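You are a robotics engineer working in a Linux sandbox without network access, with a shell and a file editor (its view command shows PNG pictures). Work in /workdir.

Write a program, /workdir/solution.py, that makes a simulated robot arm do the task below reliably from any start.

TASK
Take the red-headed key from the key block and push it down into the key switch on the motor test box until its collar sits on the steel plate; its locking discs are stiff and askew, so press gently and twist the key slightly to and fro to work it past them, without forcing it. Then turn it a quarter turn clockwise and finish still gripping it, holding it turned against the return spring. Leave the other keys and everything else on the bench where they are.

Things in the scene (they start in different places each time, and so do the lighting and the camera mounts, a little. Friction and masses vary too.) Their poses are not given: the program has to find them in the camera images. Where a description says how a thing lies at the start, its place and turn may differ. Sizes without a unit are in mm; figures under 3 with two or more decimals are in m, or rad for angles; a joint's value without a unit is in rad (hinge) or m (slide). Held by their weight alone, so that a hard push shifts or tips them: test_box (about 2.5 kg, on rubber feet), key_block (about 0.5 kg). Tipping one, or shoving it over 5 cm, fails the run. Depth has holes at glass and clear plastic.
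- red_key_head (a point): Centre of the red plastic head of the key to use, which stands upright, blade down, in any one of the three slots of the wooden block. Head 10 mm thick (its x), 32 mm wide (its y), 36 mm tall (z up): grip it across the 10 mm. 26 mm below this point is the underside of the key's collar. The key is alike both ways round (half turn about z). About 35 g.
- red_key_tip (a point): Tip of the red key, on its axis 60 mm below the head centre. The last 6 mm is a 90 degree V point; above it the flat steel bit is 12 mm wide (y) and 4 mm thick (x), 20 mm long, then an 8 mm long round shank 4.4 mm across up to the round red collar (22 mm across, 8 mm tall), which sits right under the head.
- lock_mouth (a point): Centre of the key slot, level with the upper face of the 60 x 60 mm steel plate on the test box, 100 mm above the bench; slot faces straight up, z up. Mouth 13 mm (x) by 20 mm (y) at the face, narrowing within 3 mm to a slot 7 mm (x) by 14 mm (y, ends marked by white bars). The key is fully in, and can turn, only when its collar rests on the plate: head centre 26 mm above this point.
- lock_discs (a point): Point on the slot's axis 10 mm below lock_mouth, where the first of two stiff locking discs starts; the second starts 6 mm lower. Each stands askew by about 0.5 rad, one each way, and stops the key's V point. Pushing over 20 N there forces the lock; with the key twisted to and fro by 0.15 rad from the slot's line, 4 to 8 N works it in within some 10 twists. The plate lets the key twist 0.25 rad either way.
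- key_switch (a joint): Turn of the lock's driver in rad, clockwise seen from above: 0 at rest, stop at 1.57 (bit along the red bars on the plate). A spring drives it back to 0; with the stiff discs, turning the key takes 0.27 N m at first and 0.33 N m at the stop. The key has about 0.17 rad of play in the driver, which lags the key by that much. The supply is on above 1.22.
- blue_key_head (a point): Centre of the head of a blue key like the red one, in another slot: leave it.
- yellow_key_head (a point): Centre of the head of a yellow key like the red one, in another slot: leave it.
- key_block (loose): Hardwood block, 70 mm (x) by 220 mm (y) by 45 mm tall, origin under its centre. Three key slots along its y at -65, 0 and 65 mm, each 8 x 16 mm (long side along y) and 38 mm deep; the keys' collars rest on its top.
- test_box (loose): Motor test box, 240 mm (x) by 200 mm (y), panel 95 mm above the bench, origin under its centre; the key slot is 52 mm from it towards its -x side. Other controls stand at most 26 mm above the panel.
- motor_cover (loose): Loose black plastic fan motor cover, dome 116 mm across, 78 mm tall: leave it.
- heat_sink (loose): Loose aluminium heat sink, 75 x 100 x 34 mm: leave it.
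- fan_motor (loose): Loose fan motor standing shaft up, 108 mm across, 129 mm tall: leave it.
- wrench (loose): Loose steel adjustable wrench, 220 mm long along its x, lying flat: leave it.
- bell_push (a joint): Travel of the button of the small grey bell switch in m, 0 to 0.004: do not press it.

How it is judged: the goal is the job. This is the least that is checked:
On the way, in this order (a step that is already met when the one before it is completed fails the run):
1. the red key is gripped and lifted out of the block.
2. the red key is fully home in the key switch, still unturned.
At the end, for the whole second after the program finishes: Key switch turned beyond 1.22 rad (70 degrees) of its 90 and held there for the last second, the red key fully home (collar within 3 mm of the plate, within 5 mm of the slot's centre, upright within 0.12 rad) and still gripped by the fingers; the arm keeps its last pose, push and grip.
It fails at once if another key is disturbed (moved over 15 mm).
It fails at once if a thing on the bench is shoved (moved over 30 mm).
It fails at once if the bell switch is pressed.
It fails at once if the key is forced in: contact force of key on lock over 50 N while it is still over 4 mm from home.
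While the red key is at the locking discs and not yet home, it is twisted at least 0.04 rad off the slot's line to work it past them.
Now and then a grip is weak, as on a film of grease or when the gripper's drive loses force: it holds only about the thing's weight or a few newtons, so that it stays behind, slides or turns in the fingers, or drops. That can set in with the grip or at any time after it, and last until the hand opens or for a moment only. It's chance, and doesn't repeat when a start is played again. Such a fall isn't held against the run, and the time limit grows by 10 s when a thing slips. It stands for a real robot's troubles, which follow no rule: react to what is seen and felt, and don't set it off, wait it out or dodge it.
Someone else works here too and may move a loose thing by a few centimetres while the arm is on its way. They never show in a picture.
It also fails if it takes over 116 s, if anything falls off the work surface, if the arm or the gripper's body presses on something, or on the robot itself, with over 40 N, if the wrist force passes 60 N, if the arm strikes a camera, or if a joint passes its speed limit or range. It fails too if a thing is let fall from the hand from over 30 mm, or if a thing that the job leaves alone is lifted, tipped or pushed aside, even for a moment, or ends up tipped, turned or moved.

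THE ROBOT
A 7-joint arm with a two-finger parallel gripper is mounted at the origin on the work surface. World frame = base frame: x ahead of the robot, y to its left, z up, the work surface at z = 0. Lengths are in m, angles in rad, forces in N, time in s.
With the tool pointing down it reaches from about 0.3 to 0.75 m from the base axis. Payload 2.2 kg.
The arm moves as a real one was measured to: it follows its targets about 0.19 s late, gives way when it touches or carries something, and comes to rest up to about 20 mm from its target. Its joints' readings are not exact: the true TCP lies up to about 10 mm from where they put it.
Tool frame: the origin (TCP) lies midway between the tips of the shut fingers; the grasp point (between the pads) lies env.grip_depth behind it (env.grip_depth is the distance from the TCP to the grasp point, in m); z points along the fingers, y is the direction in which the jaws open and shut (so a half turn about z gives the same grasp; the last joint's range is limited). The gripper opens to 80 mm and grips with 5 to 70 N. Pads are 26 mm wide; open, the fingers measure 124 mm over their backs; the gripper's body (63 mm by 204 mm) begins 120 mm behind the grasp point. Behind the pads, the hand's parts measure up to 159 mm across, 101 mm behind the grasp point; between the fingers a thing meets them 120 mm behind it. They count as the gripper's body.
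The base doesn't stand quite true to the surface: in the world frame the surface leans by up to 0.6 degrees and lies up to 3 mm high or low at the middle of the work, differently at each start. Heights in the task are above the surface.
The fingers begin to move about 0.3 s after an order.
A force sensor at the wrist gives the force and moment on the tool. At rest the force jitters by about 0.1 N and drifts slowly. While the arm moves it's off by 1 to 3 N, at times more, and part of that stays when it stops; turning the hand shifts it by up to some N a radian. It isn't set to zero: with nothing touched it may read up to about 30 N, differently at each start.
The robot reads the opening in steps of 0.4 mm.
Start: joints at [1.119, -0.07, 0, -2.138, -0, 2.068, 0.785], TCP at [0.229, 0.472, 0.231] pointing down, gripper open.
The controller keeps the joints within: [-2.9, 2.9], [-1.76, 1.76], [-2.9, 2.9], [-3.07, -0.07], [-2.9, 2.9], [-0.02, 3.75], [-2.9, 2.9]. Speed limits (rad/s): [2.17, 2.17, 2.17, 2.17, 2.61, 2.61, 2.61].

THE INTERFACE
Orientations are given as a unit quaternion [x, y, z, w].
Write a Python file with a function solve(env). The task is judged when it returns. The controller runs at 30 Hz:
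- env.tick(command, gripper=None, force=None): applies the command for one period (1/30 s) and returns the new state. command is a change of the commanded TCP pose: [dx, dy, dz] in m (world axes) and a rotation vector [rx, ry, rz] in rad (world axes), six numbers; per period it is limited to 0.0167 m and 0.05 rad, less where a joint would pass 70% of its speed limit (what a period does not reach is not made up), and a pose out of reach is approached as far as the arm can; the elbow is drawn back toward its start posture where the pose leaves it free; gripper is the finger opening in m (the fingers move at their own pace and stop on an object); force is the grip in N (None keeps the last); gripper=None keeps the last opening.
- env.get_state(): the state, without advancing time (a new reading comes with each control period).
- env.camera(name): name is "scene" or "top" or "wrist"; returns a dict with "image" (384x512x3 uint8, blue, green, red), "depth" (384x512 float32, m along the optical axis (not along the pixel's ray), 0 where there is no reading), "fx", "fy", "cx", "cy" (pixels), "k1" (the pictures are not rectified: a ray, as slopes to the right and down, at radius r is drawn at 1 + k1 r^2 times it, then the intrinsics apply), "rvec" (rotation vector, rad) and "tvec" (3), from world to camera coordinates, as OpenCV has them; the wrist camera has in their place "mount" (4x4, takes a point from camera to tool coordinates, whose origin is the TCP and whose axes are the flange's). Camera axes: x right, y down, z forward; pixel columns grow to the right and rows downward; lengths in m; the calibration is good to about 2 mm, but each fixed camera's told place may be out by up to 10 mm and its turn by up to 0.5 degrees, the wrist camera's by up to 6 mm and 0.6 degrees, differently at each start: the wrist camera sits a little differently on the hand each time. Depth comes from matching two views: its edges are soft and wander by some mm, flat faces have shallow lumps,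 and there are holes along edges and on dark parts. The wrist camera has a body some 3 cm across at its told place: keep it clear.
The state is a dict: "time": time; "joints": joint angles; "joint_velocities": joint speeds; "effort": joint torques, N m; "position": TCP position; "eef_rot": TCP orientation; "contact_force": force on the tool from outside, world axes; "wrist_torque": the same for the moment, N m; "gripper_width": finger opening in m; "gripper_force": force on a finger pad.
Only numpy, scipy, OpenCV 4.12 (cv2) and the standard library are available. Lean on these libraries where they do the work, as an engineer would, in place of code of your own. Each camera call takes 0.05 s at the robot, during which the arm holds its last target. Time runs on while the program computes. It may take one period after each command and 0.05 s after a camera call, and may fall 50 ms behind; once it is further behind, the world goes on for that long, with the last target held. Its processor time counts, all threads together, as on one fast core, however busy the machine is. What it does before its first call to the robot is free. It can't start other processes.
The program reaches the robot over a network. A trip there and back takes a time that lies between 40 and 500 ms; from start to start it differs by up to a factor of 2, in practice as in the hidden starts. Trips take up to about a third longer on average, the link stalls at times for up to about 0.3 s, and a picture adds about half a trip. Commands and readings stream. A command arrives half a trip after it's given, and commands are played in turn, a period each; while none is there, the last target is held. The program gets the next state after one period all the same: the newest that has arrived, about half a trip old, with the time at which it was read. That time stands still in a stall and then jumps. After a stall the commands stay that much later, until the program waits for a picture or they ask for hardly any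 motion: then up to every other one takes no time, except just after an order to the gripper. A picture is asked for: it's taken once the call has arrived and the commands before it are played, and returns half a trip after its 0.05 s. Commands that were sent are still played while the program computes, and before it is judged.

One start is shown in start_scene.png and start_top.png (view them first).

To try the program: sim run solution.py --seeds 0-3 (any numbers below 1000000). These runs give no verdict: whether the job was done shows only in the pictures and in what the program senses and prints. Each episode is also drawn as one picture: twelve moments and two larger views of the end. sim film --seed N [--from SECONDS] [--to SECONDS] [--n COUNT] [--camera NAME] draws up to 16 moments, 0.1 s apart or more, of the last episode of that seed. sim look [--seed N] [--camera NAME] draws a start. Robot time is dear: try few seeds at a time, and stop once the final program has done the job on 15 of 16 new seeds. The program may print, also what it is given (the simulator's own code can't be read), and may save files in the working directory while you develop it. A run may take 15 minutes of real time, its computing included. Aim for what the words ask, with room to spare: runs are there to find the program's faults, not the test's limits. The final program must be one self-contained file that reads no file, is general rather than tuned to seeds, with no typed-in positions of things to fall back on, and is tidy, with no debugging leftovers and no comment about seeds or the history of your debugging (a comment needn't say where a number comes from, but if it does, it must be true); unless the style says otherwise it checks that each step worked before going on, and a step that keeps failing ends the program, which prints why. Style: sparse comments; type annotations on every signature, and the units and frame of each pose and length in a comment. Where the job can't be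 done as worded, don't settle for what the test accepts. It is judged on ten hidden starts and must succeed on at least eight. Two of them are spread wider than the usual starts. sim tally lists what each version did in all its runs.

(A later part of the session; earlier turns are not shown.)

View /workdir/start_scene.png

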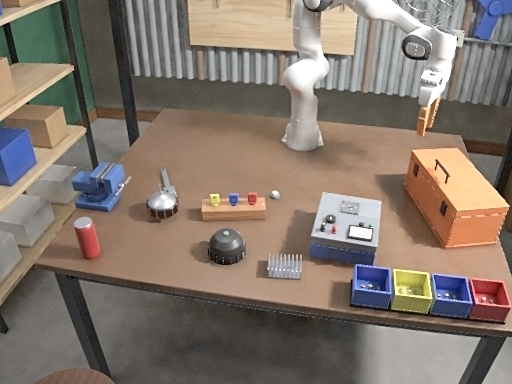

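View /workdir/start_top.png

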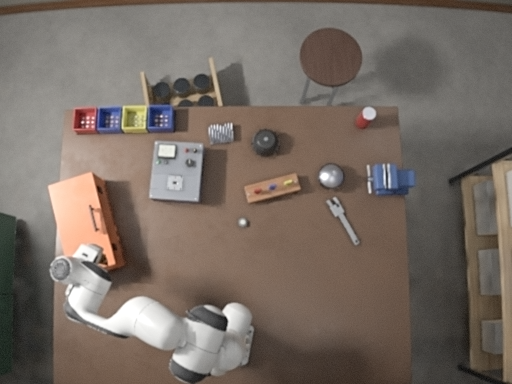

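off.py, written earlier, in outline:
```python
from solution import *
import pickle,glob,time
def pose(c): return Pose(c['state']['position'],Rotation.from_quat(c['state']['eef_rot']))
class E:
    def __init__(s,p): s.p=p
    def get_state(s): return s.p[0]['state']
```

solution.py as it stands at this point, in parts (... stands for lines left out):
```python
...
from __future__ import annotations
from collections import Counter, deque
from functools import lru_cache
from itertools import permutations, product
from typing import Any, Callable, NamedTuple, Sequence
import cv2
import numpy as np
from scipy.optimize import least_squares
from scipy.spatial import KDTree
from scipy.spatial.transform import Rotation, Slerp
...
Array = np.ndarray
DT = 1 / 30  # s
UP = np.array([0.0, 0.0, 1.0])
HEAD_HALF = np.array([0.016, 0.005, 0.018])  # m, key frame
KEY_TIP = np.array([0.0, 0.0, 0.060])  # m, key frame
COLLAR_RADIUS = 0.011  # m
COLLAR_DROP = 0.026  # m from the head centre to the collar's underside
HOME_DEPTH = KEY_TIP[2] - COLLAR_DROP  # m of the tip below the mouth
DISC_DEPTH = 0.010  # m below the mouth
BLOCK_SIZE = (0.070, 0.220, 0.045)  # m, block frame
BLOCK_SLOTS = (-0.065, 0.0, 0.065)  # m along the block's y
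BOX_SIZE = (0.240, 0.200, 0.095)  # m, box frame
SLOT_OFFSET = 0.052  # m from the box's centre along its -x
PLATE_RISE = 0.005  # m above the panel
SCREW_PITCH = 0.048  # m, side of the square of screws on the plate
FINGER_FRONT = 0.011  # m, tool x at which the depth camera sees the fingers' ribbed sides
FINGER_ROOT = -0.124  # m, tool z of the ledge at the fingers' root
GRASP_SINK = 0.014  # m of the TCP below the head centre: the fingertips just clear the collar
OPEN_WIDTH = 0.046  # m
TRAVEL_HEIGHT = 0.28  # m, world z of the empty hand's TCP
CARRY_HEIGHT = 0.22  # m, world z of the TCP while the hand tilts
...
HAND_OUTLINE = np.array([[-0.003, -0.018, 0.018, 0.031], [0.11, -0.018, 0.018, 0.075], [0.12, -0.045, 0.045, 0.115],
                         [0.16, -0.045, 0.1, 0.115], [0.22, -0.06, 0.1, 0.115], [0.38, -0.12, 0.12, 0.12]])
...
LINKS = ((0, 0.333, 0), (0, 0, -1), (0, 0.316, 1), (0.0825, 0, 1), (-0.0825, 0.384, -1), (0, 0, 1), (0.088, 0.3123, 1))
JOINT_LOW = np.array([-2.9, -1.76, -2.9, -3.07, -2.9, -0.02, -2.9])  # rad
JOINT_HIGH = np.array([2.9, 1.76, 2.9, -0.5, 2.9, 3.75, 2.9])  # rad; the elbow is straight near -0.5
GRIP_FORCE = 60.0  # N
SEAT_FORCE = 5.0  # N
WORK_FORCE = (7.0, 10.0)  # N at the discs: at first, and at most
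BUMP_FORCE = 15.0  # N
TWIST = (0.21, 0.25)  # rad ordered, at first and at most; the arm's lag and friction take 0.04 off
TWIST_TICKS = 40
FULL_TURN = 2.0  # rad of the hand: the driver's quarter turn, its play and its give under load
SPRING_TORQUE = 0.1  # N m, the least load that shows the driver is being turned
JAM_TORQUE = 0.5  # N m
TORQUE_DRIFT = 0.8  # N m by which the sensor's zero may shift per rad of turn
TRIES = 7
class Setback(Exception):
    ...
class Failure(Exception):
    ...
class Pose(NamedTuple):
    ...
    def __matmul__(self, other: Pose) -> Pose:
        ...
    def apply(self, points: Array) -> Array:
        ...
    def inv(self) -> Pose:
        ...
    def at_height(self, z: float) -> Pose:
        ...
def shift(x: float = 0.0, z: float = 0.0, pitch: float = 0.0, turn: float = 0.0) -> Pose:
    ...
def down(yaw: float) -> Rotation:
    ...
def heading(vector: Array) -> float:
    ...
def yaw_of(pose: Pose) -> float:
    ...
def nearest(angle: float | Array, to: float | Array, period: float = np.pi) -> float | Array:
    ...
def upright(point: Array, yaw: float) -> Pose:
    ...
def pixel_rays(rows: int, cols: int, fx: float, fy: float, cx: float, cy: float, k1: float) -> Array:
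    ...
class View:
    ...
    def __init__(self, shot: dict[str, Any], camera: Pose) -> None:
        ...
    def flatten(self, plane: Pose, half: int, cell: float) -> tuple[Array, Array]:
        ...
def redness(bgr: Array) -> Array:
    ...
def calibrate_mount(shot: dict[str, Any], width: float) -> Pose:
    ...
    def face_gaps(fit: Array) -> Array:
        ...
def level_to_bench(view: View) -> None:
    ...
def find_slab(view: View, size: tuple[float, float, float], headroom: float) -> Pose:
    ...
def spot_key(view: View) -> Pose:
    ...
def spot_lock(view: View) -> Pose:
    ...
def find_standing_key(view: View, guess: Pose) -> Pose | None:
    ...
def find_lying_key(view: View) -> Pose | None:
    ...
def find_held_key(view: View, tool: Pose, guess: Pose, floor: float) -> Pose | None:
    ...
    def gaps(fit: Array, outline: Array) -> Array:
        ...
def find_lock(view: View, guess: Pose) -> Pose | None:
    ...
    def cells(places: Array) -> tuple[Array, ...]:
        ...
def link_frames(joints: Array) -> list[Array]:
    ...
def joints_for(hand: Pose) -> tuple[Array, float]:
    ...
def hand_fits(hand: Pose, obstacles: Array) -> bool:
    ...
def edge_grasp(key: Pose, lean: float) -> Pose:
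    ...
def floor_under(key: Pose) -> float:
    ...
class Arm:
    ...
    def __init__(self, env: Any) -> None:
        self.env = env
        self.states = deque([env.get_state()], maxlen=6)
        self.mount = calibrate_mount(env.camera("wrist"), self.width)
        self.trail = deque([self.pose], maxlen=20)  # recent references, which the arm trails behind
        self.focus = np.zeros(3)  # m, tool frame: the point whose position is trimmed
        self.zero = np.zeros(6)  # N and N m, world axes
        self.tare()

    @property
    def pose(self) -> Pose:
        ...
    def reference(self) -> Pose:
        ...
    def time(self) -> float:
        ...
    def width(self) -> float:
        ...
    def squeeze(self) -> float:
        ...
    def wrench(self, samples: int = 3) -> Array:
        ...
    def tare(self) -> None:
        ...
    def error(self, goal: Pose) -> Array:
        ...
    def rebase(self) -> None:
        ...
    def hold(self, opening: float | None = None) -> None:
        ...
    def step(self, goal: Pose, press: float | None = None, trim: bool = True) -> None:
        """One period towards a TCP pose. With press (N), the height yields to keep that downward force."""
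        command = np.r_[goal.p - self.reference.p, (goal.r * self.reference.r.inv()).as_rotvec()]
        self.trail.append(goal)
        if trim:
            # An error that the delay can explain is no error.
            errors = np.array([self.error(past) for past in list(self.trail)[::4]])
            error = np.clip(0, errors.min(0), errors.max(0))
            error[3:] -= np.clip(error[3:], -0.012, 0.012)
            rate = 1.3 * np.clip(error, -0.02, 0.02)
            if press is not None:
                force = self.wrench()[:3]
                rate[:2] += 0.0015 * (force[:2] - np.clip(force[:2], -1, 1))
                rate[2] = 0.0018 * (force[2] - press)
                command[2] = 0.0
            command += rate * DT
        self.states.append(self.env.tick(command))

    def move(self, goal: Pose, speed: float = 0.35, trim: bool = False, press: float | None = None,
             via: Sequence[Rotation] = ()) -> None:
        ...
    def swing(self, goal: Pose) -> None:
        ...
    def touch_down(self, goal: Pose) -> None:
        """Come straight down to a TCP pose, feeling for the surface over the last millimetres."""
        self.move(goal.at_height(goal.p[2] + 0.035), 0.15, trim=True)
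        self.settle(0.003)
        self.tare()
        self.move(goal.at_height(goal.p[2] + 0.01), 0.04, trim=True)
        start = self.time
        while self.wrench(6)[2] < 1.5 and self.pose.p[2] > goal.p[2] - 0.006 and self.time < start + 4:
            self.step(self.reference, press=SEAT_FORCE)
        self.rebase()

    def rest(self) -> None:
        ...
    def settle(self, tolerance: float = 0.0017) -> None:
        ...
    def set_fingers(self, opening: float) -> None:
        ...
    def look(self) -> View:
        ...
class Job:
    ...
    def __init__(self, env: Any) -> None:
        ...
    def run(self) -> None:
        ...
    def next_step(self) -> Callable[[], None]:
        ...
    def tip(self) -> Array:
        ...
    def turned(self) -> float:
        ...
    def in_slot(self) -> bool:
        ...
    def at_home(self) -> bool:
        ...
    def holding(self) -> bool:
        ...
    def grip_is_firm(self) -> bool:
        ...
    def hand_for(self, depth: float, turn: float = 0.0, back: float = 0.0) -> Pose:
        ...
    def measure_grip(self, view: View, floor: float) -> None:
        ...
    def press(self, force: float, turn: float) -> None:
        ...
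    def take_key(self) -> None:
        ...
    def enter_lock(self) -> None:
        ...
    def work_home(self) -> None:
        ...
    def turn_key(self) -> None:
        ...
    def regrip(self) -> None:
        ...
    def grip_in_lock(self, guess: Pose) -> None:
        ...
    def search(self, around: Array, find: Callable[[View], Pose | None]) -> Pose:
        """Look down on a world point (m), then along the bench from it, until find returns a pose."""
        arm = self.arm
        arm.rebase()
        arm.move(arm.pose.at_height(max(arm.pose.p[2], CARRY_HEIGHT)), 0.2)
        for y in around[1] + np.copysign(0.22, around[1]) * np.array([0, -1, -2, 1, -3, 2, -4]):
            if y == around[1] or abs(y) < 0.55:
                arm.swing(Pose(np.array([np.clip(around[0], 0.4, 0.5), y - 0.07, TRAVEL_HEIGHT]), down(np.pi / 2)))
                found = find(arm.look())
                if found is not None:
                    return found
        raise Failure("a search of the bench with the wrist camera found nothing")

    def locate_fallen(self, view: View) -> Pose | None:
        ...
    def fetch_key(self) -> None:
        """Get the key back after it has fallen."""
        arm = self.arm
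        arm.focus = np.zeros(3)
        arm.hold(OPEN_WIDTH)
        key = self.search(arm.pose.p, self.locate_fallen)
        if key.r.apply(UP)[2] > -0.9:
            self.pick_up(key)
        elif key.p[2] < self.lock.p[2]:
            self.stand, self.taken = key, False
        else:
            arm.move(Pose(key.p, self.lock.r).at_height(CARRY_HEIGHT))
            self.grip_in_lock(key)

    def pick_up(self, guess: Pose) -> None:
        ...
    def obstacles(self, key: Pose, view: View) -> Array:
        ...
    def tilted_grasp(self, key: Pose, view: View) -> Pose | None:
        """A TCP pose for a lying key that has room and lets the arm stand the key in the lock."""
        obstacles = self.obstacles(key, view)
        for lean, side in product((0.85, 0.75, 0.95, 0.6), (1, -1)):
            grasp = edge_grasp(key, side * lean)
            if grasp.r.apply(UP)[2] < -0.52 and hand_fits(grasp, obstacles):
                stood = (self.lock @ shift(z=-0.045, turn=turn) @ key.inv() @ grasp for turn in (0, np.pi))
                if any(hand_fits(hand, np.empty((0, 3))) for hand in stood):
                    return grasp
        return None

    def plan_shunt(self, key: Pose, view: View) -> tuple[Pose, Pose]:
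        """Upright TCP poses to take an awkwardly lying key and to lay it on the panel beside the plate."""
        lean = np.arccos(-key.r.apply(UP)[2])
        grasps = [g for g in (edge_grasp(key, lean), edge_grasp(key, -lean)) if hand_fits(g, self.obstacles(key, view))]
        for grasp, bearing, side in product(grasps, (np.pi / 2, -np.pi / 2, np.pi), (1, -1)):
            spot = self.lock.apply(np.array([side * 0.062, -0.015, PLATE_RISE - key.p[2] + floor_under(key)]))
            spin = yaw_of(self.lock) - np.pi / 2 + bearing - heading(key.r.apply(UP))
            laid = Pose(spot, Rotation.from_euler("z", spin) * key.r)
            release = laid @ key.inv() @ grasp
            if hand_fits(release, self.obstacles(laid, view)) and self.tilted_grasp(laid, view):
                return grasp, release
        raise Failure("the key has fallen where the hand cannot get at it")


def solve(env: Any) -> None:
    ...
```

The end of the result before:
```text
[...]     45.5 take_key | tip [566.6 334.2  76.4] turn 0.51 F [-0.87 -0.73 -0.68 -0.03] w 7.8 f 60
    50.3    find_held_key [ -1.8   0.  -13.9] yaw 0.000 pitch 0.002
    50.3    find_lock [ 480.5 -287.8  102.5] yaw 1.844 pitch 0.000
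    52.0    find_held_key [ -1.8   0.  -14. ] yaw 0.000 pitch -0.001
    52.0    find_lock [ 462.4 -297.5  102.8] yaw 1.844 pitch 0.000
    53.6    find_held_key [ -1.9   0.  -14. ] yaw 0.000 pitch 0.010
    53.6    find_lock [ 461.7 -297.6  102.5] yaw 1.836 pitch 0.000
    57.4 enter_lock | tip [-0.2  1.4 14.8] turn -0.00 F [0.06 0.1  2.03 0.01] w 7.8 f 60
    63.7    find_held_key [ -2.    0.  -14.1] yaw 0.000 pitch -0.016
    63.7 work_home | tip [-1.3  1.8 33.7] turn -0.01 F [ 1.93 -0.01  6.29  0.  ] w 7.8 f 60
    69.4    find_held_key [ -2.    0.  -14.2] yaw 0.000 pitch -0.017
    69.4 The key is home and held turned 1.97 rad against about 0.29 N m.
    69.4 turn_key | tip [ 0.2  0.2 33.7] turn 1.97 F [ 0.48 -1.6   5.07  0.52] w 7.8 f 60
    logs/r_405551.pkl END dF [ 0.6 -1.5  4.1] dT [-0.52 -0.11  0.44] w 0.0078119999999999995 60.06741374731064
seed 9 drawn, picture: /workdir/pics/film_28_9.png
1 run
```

```bash
cd /workdir; cp logs/r_017585.pkl logs/d_4b.pkl; cp logs/r_289025.pkl logs/d_6.pkl; python3 -c "
import pickle,cv2,numpy as np
I=[c['image'] for c in pickle.load(open('logs/d_4b.pkl','rb'))[1][-5:-1]+pickle.load(open('logs/d_6.pkl','rb'))[1][-2:]]
cv2.imwrite('v.png',cv2.resize(np.vstack([np.hstack(I[:3]),np.hstack(I[3:])]),None,fx=1.3,fy=1.3))"
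cat > o2.py <<'E'
from off import *
l,p,m=pickle.load(open('logs/d_6.pkl','rb'));j=Job(E(p));c=p[-1];v=View(c,pose(c)@j.arm.mount);k=find_lying_key(v);o=j.obstacles(k,v)
print(floor_under(k),k.r.apply(UP),np.nanmedian(v.points[100:200,200:300,2]))
for lean in(.85,-.85,.6,1.2,1.9,-1.9):
    g=edge_grasp(k,lean);print(lean,g.r.apply(UP),joints_for(g),hand_fits(g,o[:0]),hand_fits(g,o))
n=o[np.linalg.norm(o[:,:2]-k.p[:2],axis=1)<.07];print(len(n),k.inv().apply(n)[::4]*1e3)
E
python3 o2.py
```

View /workdir/v.png

```text
0.0040120260250963765 [-0.94 -0.31  0.14] 0.004362422
0.85 [-0.72 -0.24 -0.66] (array([ 0.28,  0.79,  0.  , -1.57, -0.03,  1.5 , -2.39]), 0.5145632882540983) True False
-0.85 [-0.72 -0.24 -0.66] (array([ 0.28,  0.79,  0.  , -1.57, -0.03,  1.5 ,  0.76]), 0.9745013823373567) True False
0.6 [-0.85 -0.28 -0.45] (array([ 0.28,  1.09,  0.  , -1.15, -0.04,  1.13, -2.39]), 0.5114474231692996) True False
1.2 [-0.46 -0.15 -0.87] (array([ 0.27,  0.45,  0.  , -2.04, -0.03,  1.98, -2.39]), 0.5114459849064472) True False
1.9 [ 0.18  0.06 -0.98] (array([ 0.27,  0.09,  0.  , -2.76,  0.1 ,  3.04, -2.5 ]), 0.3071842898161772) True False
-1.9 [ 0.18  0.06 -0.98] (array([ 0.27,  0.09,  0.  , -2.76,  0.1 ,  3.04,  0.64]), 0.30718428981617274) True False
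51 [[-22.09   0.27  25.03]
 [-23.32   1.47  34.74]
 [-28.83  -3.49  18.53]
 [-28.4   -3.6   32.38]
 [-33.96  -7.38  16.24]
 [-32.26  -5.65  33.98]
 [-37.94  -8.3   17.76]
 [-36.62  -3.98  35.34]
 [-42.03  -8.53  19.21]
 [-41.32  -0.33  36.62]
 [-46.84  -4.47  20.24]
 [-47.72  -5.76  30.12]
 [-51.57   1.05  35.33]]
```

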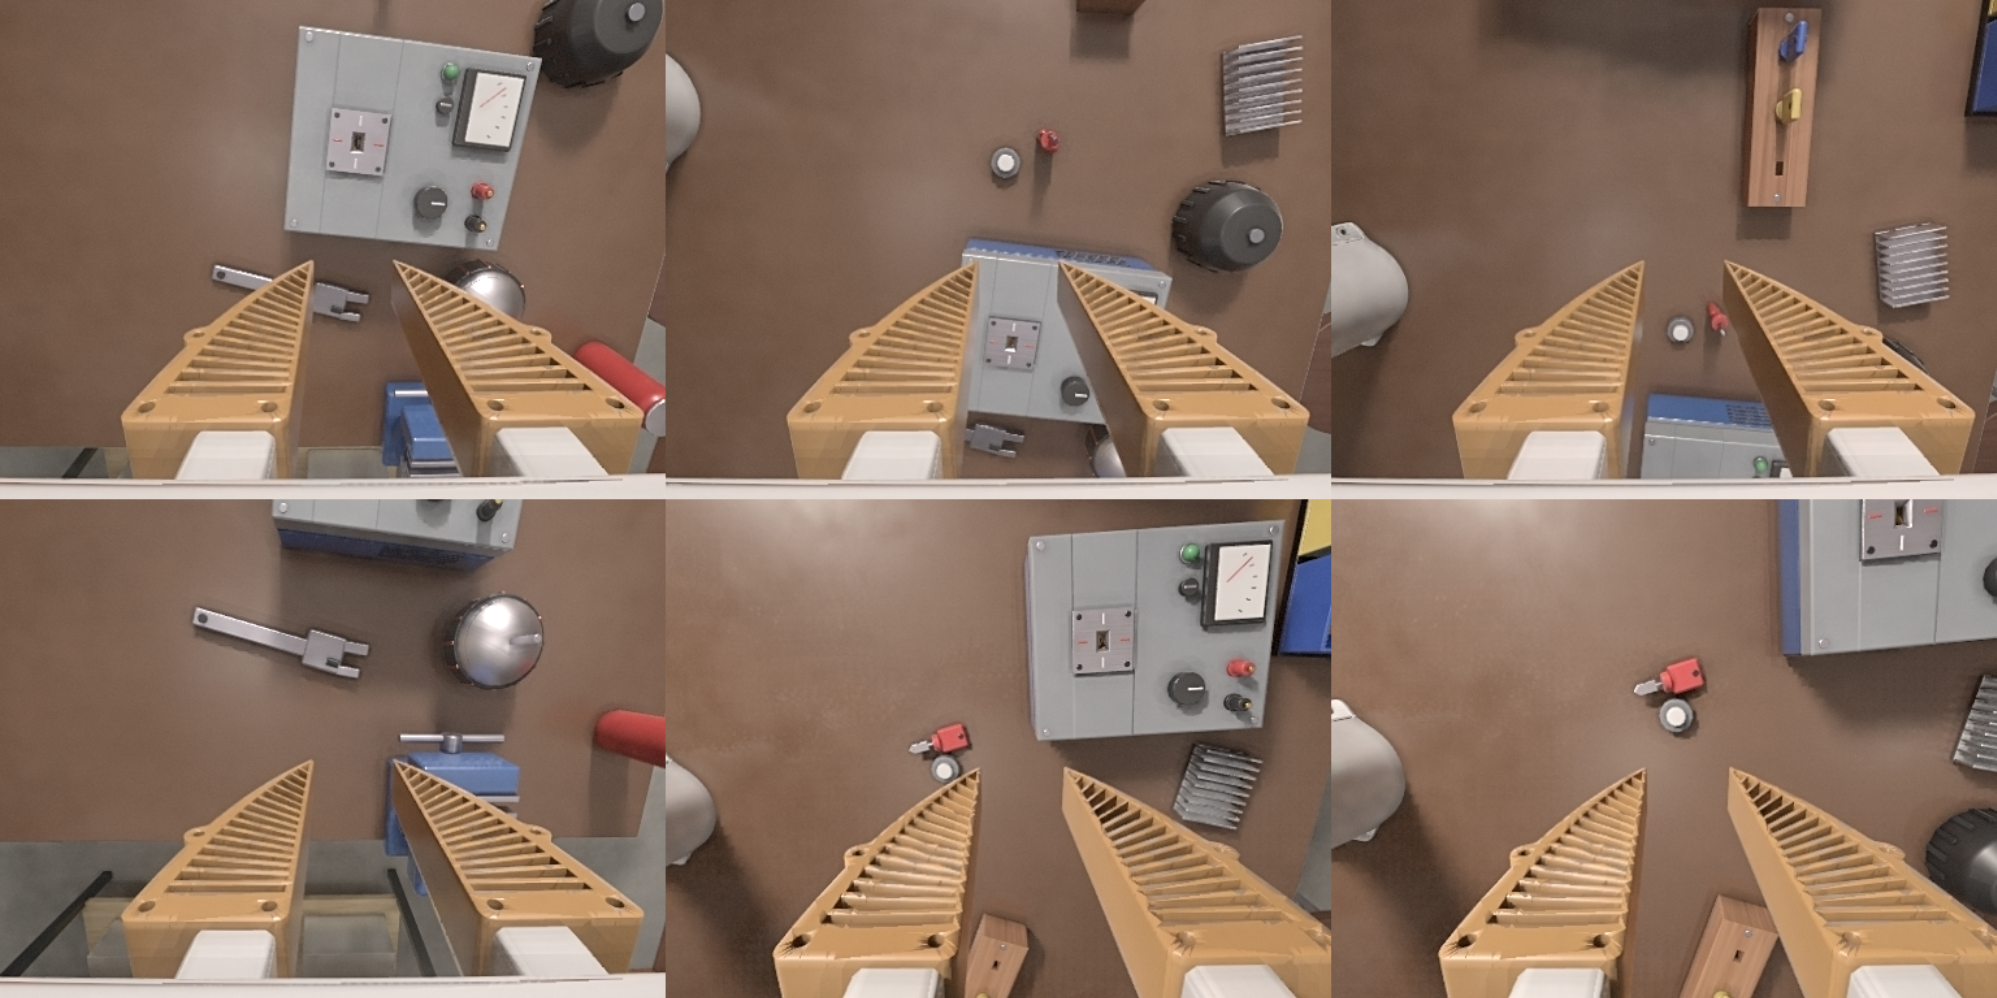

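```bash
cd /workdir; cat > ed.py <<'E'
s=open('solution.py').read()
def between(a,b,new):
    global s
    i=s.index(a); j=s.index(b,i); s=s[:i]+new+s[j:]; open('solution.py','w').write(s)
def rep(a,b):
    global s
    assert s.count(a)==1,(a,s.count(a)); s=s.replace(a,b); open('solution.py','w').write(s)
E
python3 - <<'E'
from ed import *
rep("""        grasps = [g for g in (edge_grasp(key, lean), edge_grasp(key, -lean)) if hand_fits(g, self.obstacles(key, view))]
""","""        obstacles = self.obstacles(key, view)
        grasps = [edge_grasp(key, side * lean) @ shift(x=-side * back) for back in (0, 0.008, 0.016) for side in (1, -1)]
        grasps = [grasp for grasp in grasps if hand_fits(grasp, obstacles)][:2]
""")
rep("np.array([0, -1, -2, 1, -3, 2, -4])","np.array([0, -1, -2, -3, -4, 1, 2])")
rep("""        self.states.append(self.env.tick(command))
""","""        self.states.append(self.env.tick(command))
        if self.squeeze > GRIP_FORCE / 2 and self.width > 0.005:
            self.last_grip = self.states[-1]["position"]
""")
rep("        self.tare()\n\n    @property","        self.last_grip = self.pose.p  # m, world: where the fingers last felt something\n        self.tare()\n\n    @property")
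rep("self.search(arm.pose.p, self.locate_fallen)","self.search(arm.last_grip, self.locate_fallen)")
E
(cat solution.py wrap.txt inj.txt; echo "_MODES={18:'mid',-218:'box',97:'box'}") > dev.py; sim run dev.py --seeds 6-8 | grep -v None
```

```text
seed 6: stopped at 126.01 s: out of time (126.01 s, 0.91 s of it while the program computed)
  peaks (forces smoothed over 0.04 s; joint_speed as a share of its limit): {'wrist_N': 6.26, 'joint_speed': 0.44}
  printed:
    1.2    spot_key [ 484.8 -225.2   71. ] yaw 1.309 pitch 0.000
    1.5    spot_lock [578.4 239.2 100. ] yaw 1.702 pitch 0.000
    7.4    find_standing_key [ 486.7 -219.2   74.5] yaw 1.336 pitch 0.000
    9.3    find_standing_key [ 486.4 -218.4   74.6] yaw 1.333 pitch 0.000
    15.3    find_held_key [ -1.9   0.  -14.7] yaw 0.000 pitch -0.003
    15.3 take_key | tip [-444.5 -144.8   71.9] turn 0.37 F [-1.18  0.16 -0.12  0.11] w 7.8 f 60
    18.6 INJECT 15
    19.9 enter_lock | tip [-19.5  -1.  -64. ] turn -0.01 F [-0.34  0.28 -0.04  0.28] w 9.3 f 0
    19.9 enter_lock: the key is not seen in the fingers
    21.8    find_held_key [ -3.4   0.  -35.5] yaw 0.000 pitch 0.028
    21.8 enter_lock | tip [-23.    0.3 -60.6] turn -0.00 F [-0.53 -0.13  0.16  0.25] w 0.4 f 0
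    21.8 enter_lock: the key is not seen in the fingers
    25.0    find_lying_key [560.6  13.1  12. ] yaw 2.989 pitch -0.150
    27.3    find_lying_key [560.4  14.1  11.4] yaw 2.944 pitch -0.194
    27.4 plan_shunt | tip [-281.   -68.3  -74.6] turn 0.14 F [-0.48  0.21  0.32  0.19] w 46.1 f 0
    37.7 touch [ 0.  0. -1.] [ 0.   0.2 -0.1 13.2 -9.4  4.3] [-0.9 -0.3  2.4] [ 0.05  0.39 -0.02 -2.17 -0.01  2.55  2.6 ]
    51.2 touch [-0. -0. -1.] [  2.2   1.3  -5.1   5.3  -4.1 -10.4] [-0.4 -0.6  2. ] [ 0.45  0.38  0.04 -1.88 -0.02  2.26 -0.42]
    52.3 pick_up | tip [121.1 -18.1 -16.7] turn 1.56 F [-1.6  -0.91  4.68  0.01] w 45.4 f 3
    52.3 fetch_key | tip [121.1 -18.1 -16.7] turn 1.56 F [-1.6  -0.91  4.68  0.01] w 45.4 f 3
    55.9    find_lying_key [556.7 292.4 108.3] yaw 0.124 pitch -0.122
    58.0    find_lying_key [555.9 293.5 108.2] yaw 0.124 pitch -0.122
    65.5 touch [-0.1   0.83 -0.55] [ -0.8  -1.   -2.7 -10.    2.3  13.7] [-0.4 -0.4  1.6] [-0.11  0.47  0.27 -2.    1.1   2.11 -1.54]
    67.9 pick_up | tip [116.9 -11.  -15.9] turn 1.60 F [0.31 0.19 0.32 0.  ] w 45.4 f 0
    67.9 fetch_key | tip [116.9 -11.  -15.9] turn 1.60 F [0.31 0.19 0.32 0.  ] w 45.4 f 0
    67.9 fetch_key: no firm grip on the fallen key
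    72.5    find_lying_key [567.1 298.  108.4] yaw 0.100 pitch -0.098
    74.6    find_lying_key [566.8 298.  107.6] yaw 0.105 pitch -0.103
    83.2 touch [-0.09  0.82 -0.56] [-0.5 -0.6  6.1 -5.6  0.6 13.9] [ 0.4 -0.1  0.4] [-0.11  0.51  0.29 -1.97  1.09  2.15 -1.52]
    85.3 pick_up | tip [119.9   3.4 -10. ] turn 1.62 F [ 2.01  0.45  0.94 -0.42] w 45.0 f 1
    85.3 fetch_key | tip [119.9   3.4 -10. ] turn 1.62 F [ 2.01  0.45  0.94 -0.42] w 45.0 f 1
    85.3 fetch_key: no firm grip on the fallen key
    89.7    find_lying_key [577.3 298.8 108.6] yaw 0.124 pitch -0.123
    91.9    find_lying_key [576.9 299.3 107.7] yaw 0.180 pitch -0.176
    101.5 touch [-0.15  0.82 -0.55] [  0.6   0.3   6.1 -10.5  -3.6   9.5] [-0.1 -0.3  0.1] [-0.16  0.59  0.34 -1.86  0.99  2.08 -1.49]
    104.0 pick_up | tip [119.2   6.7 -10.4] turn 1.53 F [ 0.9   0.07  1.87 -0.2 ] w 45.8 f 1
    104.0 fetch_key | tip [119.2   6.7 -10.4] turn 1.53 F [ 0.9   0.07  1.87 -0.2 ] w 45.8 f 1
    104.0 fetch_key: no firm grip on the fallen key
    108.5    find_lying_key [585.6 300.9 108.6] yaw 0.197 pitch -0.194
    110.8    find_lying_key [585.4 301.8 107.7] yaw 0.245 pitch -0.240
    119.0 touch [-0.2   0.8  -0.56] [  0.3   0.3   6.1 -11.9  -1.6  11.2] [ 0.   0.1 -0. ] [-0.16  0.64  0.35 -1.77  0.9   2.04 -1.46]
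    121.4 pick_up | tip [120.3  10.1  -9.8] turn 1.47 F [ 0.75 -0.01  1.44 -0.21] w 45.0 f 1
    121.4 fetch_key | tip [120.3  10.1  -9.8] turn 1.47 F [ 0.75 -0.01  1.44 -0.21] w 45.0 f 1
    121.4 fetch_key: no firm grip on the fallen key
    125.8    find_lying_key [592.4 303.1 108.6] yaw 0.291 pitch -0.283
    logs/r_289025.pkl END dF [-0.3  0.2 -0.4] dT [-0.04 -0.06  0.22] w 0.046127999999999995 0.0
    Exception ignored in: <_io.TextIOWrapper mode='rw' encoding='UTF-8'>
    Traceback (most recent call last):
    BrokenPipeError: [Errno 32] Broken pipe
seed 7: ran (107.27 s, 0.8 s of it while the program computed)
  peaks (forces smoothed over 0.04 s; joint_speed as a share of its limit): {'wrist_N': 7.43, 'joint_speed': 0.49}
  printed:
    1.3    spot_key [530.5  19.6  71. ] yaw 1.702 pitch 0.000
    1.6    spot_lock [ 387.  -196.1  100. ] yaw 1.767 pitch 0.000
    6.8    find_standing_key [524.2  17.1  74.4] yaw 1.668 pitch 0.000
    8.7    find_standing_key [523.3  18.6  74.6] yaw 1.625 pitch 0.000
    15.0    find_held_key [ -2.3   0.  -14.4] yaw 0.000 pitch 0.007
    15.0 take_key | tip [183.9 181.6  72.3] turn 0.15 F [-1.31 -0.5  -0.46  0.06] w 7.8 f 60
    16.8 INJECT 15
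    18.6    find_held_key [ -3.3   0.  -35.9] yaw 0.000 pitch 0.021
    18.6 enter_lock | tip [-22.4   2.5 -64.9] turn 0.02 F [-0.37  0.14  0.21  0.07] w 0.4 f 0
    18.6 enter_lock: the key is not seen in the fingers
    36.4    find_lying_key [ 411.5 -240.3  106.3] yaw 2.058 pitch -0.877
    38.7    find_lying_key [ 410.5 -239.3  106.2] yaw 2.159 pitch -0.831
    46.2 touch [-0.58 -0.39 -0.71] [ 2.4 -0.8 -4.3  0.7 -6.5  2.8] [0.3 0.  1.6] [-0.11  0.39 -0.12 -1.96 -0.5   1.73  0.21]
    52.6 pick_up | tip [ -6.4   3.2 -45.9] turn 0.00 F [-0.41 -0.01  0.43  0.11] w 27.9 f 60
    52.6 fetch_key | tip [ -6.4   3.2 -45.9] turn 0.00 F [-0.41 -0.01  0.43  0.11] w 27.9 f 60
    54.7    find_held_key [ 8.9  0.  -9.8] yaw 1.571 pitch -0.712
    59.4    find_lock [ 382.6 -204.9  101.7] yaw 1.814 pitch 0.000
    59.4 enter_lock | tip [ -94.1   -6.7 -147.7] turn 1.79 F [-0.01  0.04  0.23 -0.05] w 27.9 f 60
    59.4 enter_lock: the lock was not where it was expected
    63.7    find_held_key [  9.1   0.  -10. ] yaw 1.571 pitch -0.712
    68.2    find_lock [ 382.7 -205.2  101.6] yaw 1.809 pitch 0.000
    68.2 enter_lock | tip [-110.   -11.6 -150. ] turn 1.79 F [-0.06 -0.35  0.15 -0.04] w 27.9 f 60
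    68.2 enter_lock: the lock was not where it was expected
    72.5    find_held_key [  9.    0.  -10.1] yaw 1.571 pitch -0.713
    77.0    find_lock [ 382.7 -205.2  101.6] yaw 1.809 pitch 0.000
    77.0 enter_lock | tip [-110.1  -12.  -149.9] turn 1.79 F [ 0.25 -0.19  0.11 -0.04] w 27.9 f 60
    77.0 enter_lock: the lock was not where it was expected
    81.2    find_held_key [ 8.8  0.  -9.9] yaw 1.571 pitch -0.709
    85.7    find_lock [ 382.7 -205.2  101.6] yaw 1.809 pitch 0.000
    85.7 enter_lock | tip [-110.1  -12.  -149.5] turn 1.79 F [ 0.12 -0.18  0.39 -0.04] w 27.9 f 60
    85.7 enter_lock: the lock was not where it was expected
    90.0    find_held_key [ 8.8  0.  -9.9] yaw 1.571 pitch -0.713
    94.5    find_lock [ 382.7 -205.2  101.6] yaw 1.809 pitch 0.000
    94.5 enter_lock | tip [-110.3  -12.1 -149.7] turn 1.79 F [ 0.33 -0.    0.3  -0.05] w 27.9 f 60
    94.5 enter_lock: the lock was not where it was expected
    98.8    find_held_key [ 8.9  0.  -9.9] yaw 1.571 pitch -0.709
    98.8    find_lock [ 389.  -212.8  102.3] yaw 1.983 pitch 0.000
    100.7    find_held_key [  8.9   0.  -10. ] yaw 1.571 pitch -0.712
    105.7    find_lock [ 383.  -205.3  101.7] yaw 1.815 pitch 0.000
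    105.7 enter_lock | tip [-120.8  -16.5 -148.4] turn 1.80 F [ 0.19  0.1   0.05 -0.04] w 27.9 f 60
    105.7 enter_lock: the lock was not where it was expected
    105.7 Stopped: enter_lock did not get the job on in 7 tries
    logs/r_752049.pkl END dF [-0.1 -0.  -0.7] dT [-0.07 -0.06  0.06] w 0.027899999999999998 59.97406840324402
seed 8: ran (36.58 s, 0.77 s of it while the program computed)
  peaks (forces smoothed over 0.04 s; joint_speed as a share of its limit): {'wrist_N': 1.74, 'joint_speed': 0.36}
  printed:
    1.0    spot_key [583.7  91.1  71. ] yaw 1.505 pitch 0.000
    1.3    spot_lock [ 410.1 -290.6  100. ] yaw 1.505 pitch 0.000
    6.3    find_standing_key [585.6  95.7  73.6] yaw 1.581 pitch 0.000
    7.9    find_standing_key [584.8  97.3  73.2] yaw 1.551 pitch 0.000
    13.9    find_held_key [ -3.1   0.  -14.2] yaw 0.000 pitch -0.048
    13.9 take_key | tip [396.6 155.5  73.4] turn -0.05 F [-0.03  0.24 -0.33  0.01] w 7.8 f 60
    16.8 INJECT 15
    18.2    find_held_key [ -3.6   0.  -34.2] yaw 0.000 pitch 0.032
    18.2 enter_lock | tip [-25.1   5.5 -62.8] turn 0.02 F [ 0.25  0.33 -0.22  0.  ] w 0.4 f 0
    18.2 enter_lock: the key is not seen in the fingers
    35.1 fetch_key | tip [-274.6   71.2 -133.7] turn -0.07 F [ 0.49  0.31 -0.13  0.01] w 46.1 f 0
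    35.1 Stopped: a search of the bench with the wrist camera found nothing
    logs/r_816920.pkl END dF [ 0.2  0.4 -0.1] dT [-0.1   0.06  0.01] w 0.046127999999999995 0.0
seed 6 drawn, picture: /workdir/pics/film_31_6.png
seed 7 drawn, picture: /workdir/pics/film_31_7.png
seed 8 drawn, picture: /workdir/pics/film_31_8.png
3 run
```

```bash
cd /workdir; cp logs/r_289025.pkl logs/d_6b.pkl; cp logs/r_752049.pkl logs/d_7.pkl; cp logs/r_816920.pkl logs/d_8.pkl; python3 -c "
import pickle,cv2,numpy as np
def at(f,ts):
    p=pickle.load(open('logs/d_%s.pkl'%f,'rb'))[1];return [min(p,key=lambda c:abs(c['state']['time']-t))['image'] for t in ts]
I=at('6b',[58,74.6])+at('7',[22,38.7,54.7,100.7])+at('8',[21,24,27])
cv2.imwrite('v.png',cv2.resize(np.vstack([np.hstack(I[i:i+3]) for i in(0,3,6)]),None,fx=1.3,fy=1.3,interpolation=cv2.INTER_CUBIC))"; sim film --seed 6 --from 63.5 --to 68 --n 12 --camera wrist; python3 plot.py 289025 61 86 v2.png
```

View /workdir/v.png

```text
picture: /workdir/pics/part_0_6.png
```

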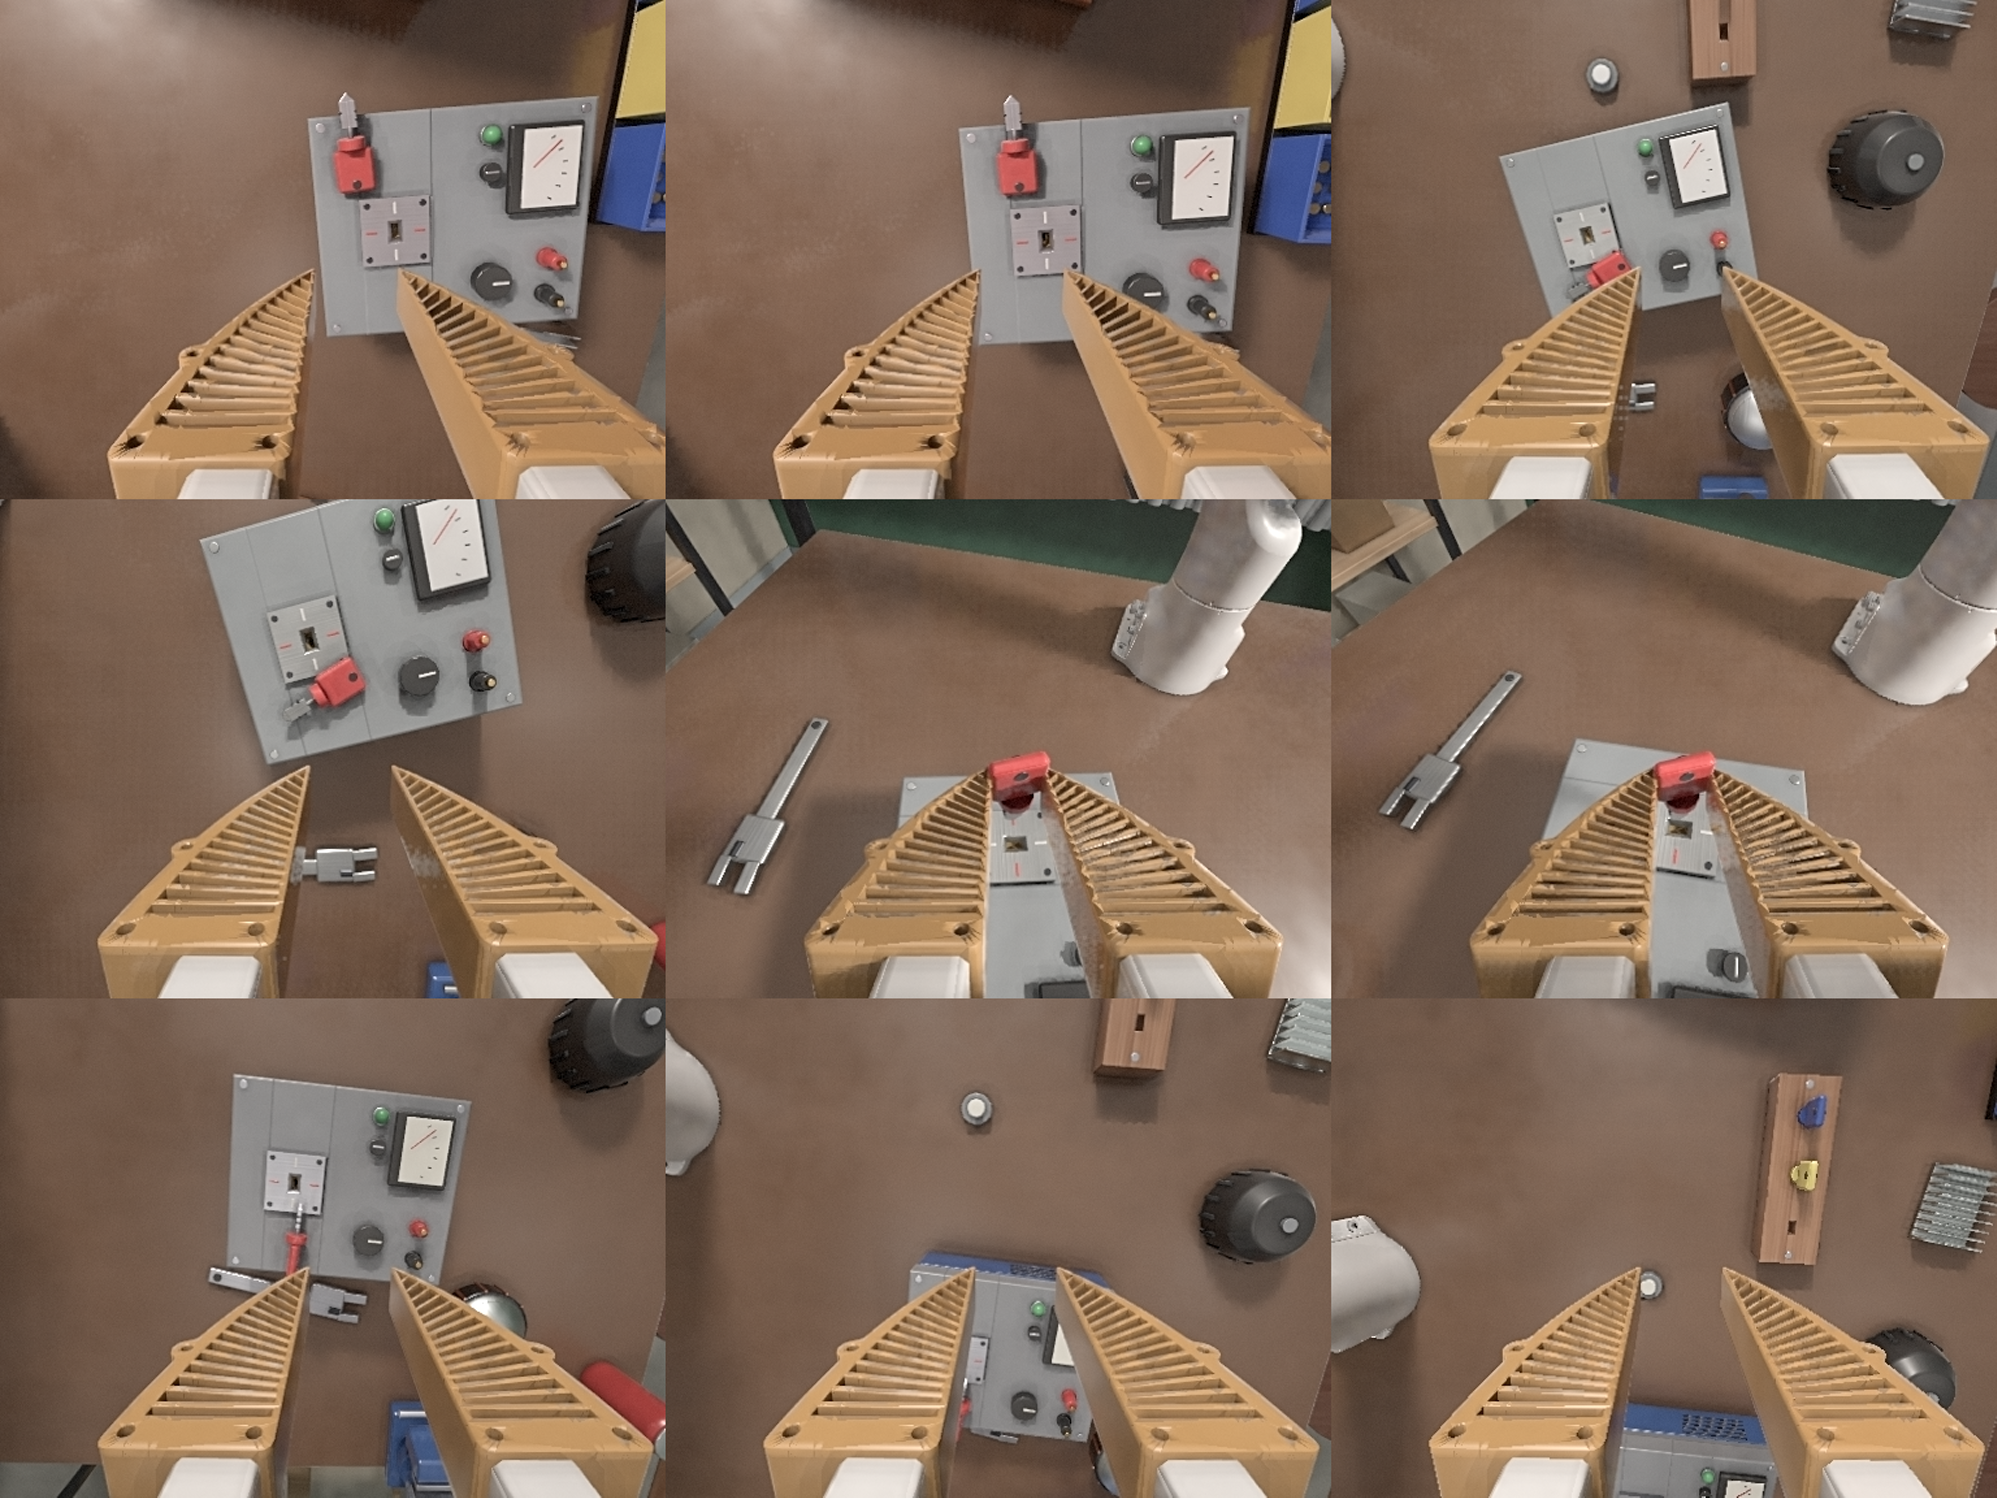

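View /workdir/pics/part_0_6.png

```bash
cd /workdir; python3 -c "
import pickle,numpy as np
l=pickle.load(open('logs/d_6b.pkl','rb'))[0]
for a,b in((65.9,67),(83.6,84.5)):
  for s in [s for s in l if a<s['time']<b][::3]: print(round(s['time'],1),(s['position']*1e3).round(1),(s['contact_force']-l[0]['contact_force']).round(1),round(s['gripper_width']*1e3,1),round(s['gripper_force']))"
```

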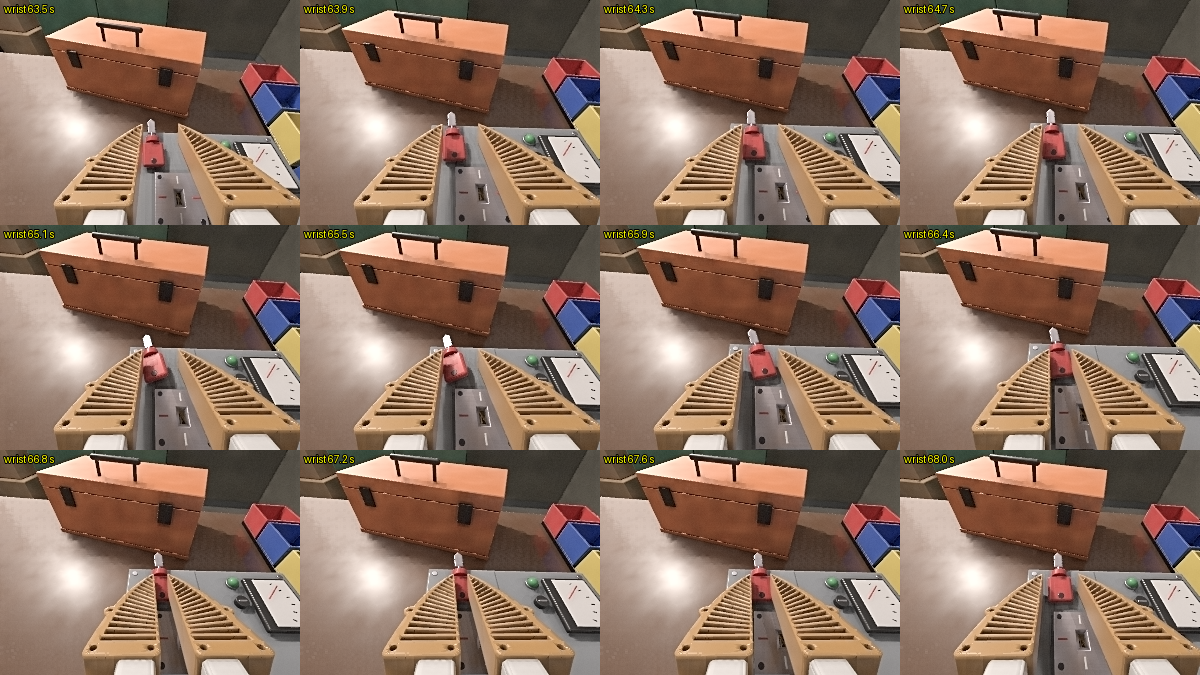

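```text
65.9 [556.  303.7 109.7] [-0.7  0.   0.3] 46.1 0
66.1 [555.6 303.8 107.7] [-1.1  0.2  0.2] 46.1 0
66.2 [555.7 303.8 107.6] [-1.1  0.   0.1] 45.8 0
66.3 [555.9 303.8 107.8] [-1.1  0.1  0.1] 38.3 0
66.3 [556.  303.8 107.9] [-1.1  0.2  0.3] 33.5 0
66.4 [556.2 303.8 107.9] [-0.7 -0.1 -0.3] 28.3 57
66.5 [556.5 304.3 108.3] [-0.7  0.1  0.3] 19.3 60
66.7 [556.5 304.3 108.4] [-0.5 -0.   0.2] 17.9 60
66.8 [556.6 304.3 108.4] [-0.7  0.2  0. ] 17.9 60
66.9 [556.6 304.3 108.5] [-0.6  0.3  0.2] 17.9 60
67.0 [556.7 304.4 108.5] [-0.4  0.1  0.3] 17.9 60
83.6 [566.4 308.6 103.4] [-0.6 -0.2  2.1] 46.1 1
83.7 [566.4 308.7 103.3] [-0.8 -0.4  2.4] 46.1 1
83.8 [566.4 308.7 103.3] [-0.8 -0.3  2. ] 46.1 1
83.9 [566.4 308.7 103.4] [-1.2 -0.5  2. ] 43.2 1
84.0 [566.8 309.  103.1] [-1.5 -0.6  1.9] 31.2 6
84.1 [566.7 309.3 103.2] [-0.7 -0.4  2.3] 24.9 60
84.2 [566.8 309.3 103.2] [-0.6 -0.   2.1] 24.6 60
84.3 [566.8 309.3 103.2] [-0.6 -0.1  2. ] 24.6 60
84.4 [566.9 309.4 103.2] [-0.6 -0.   2. ] 24.6 60
```

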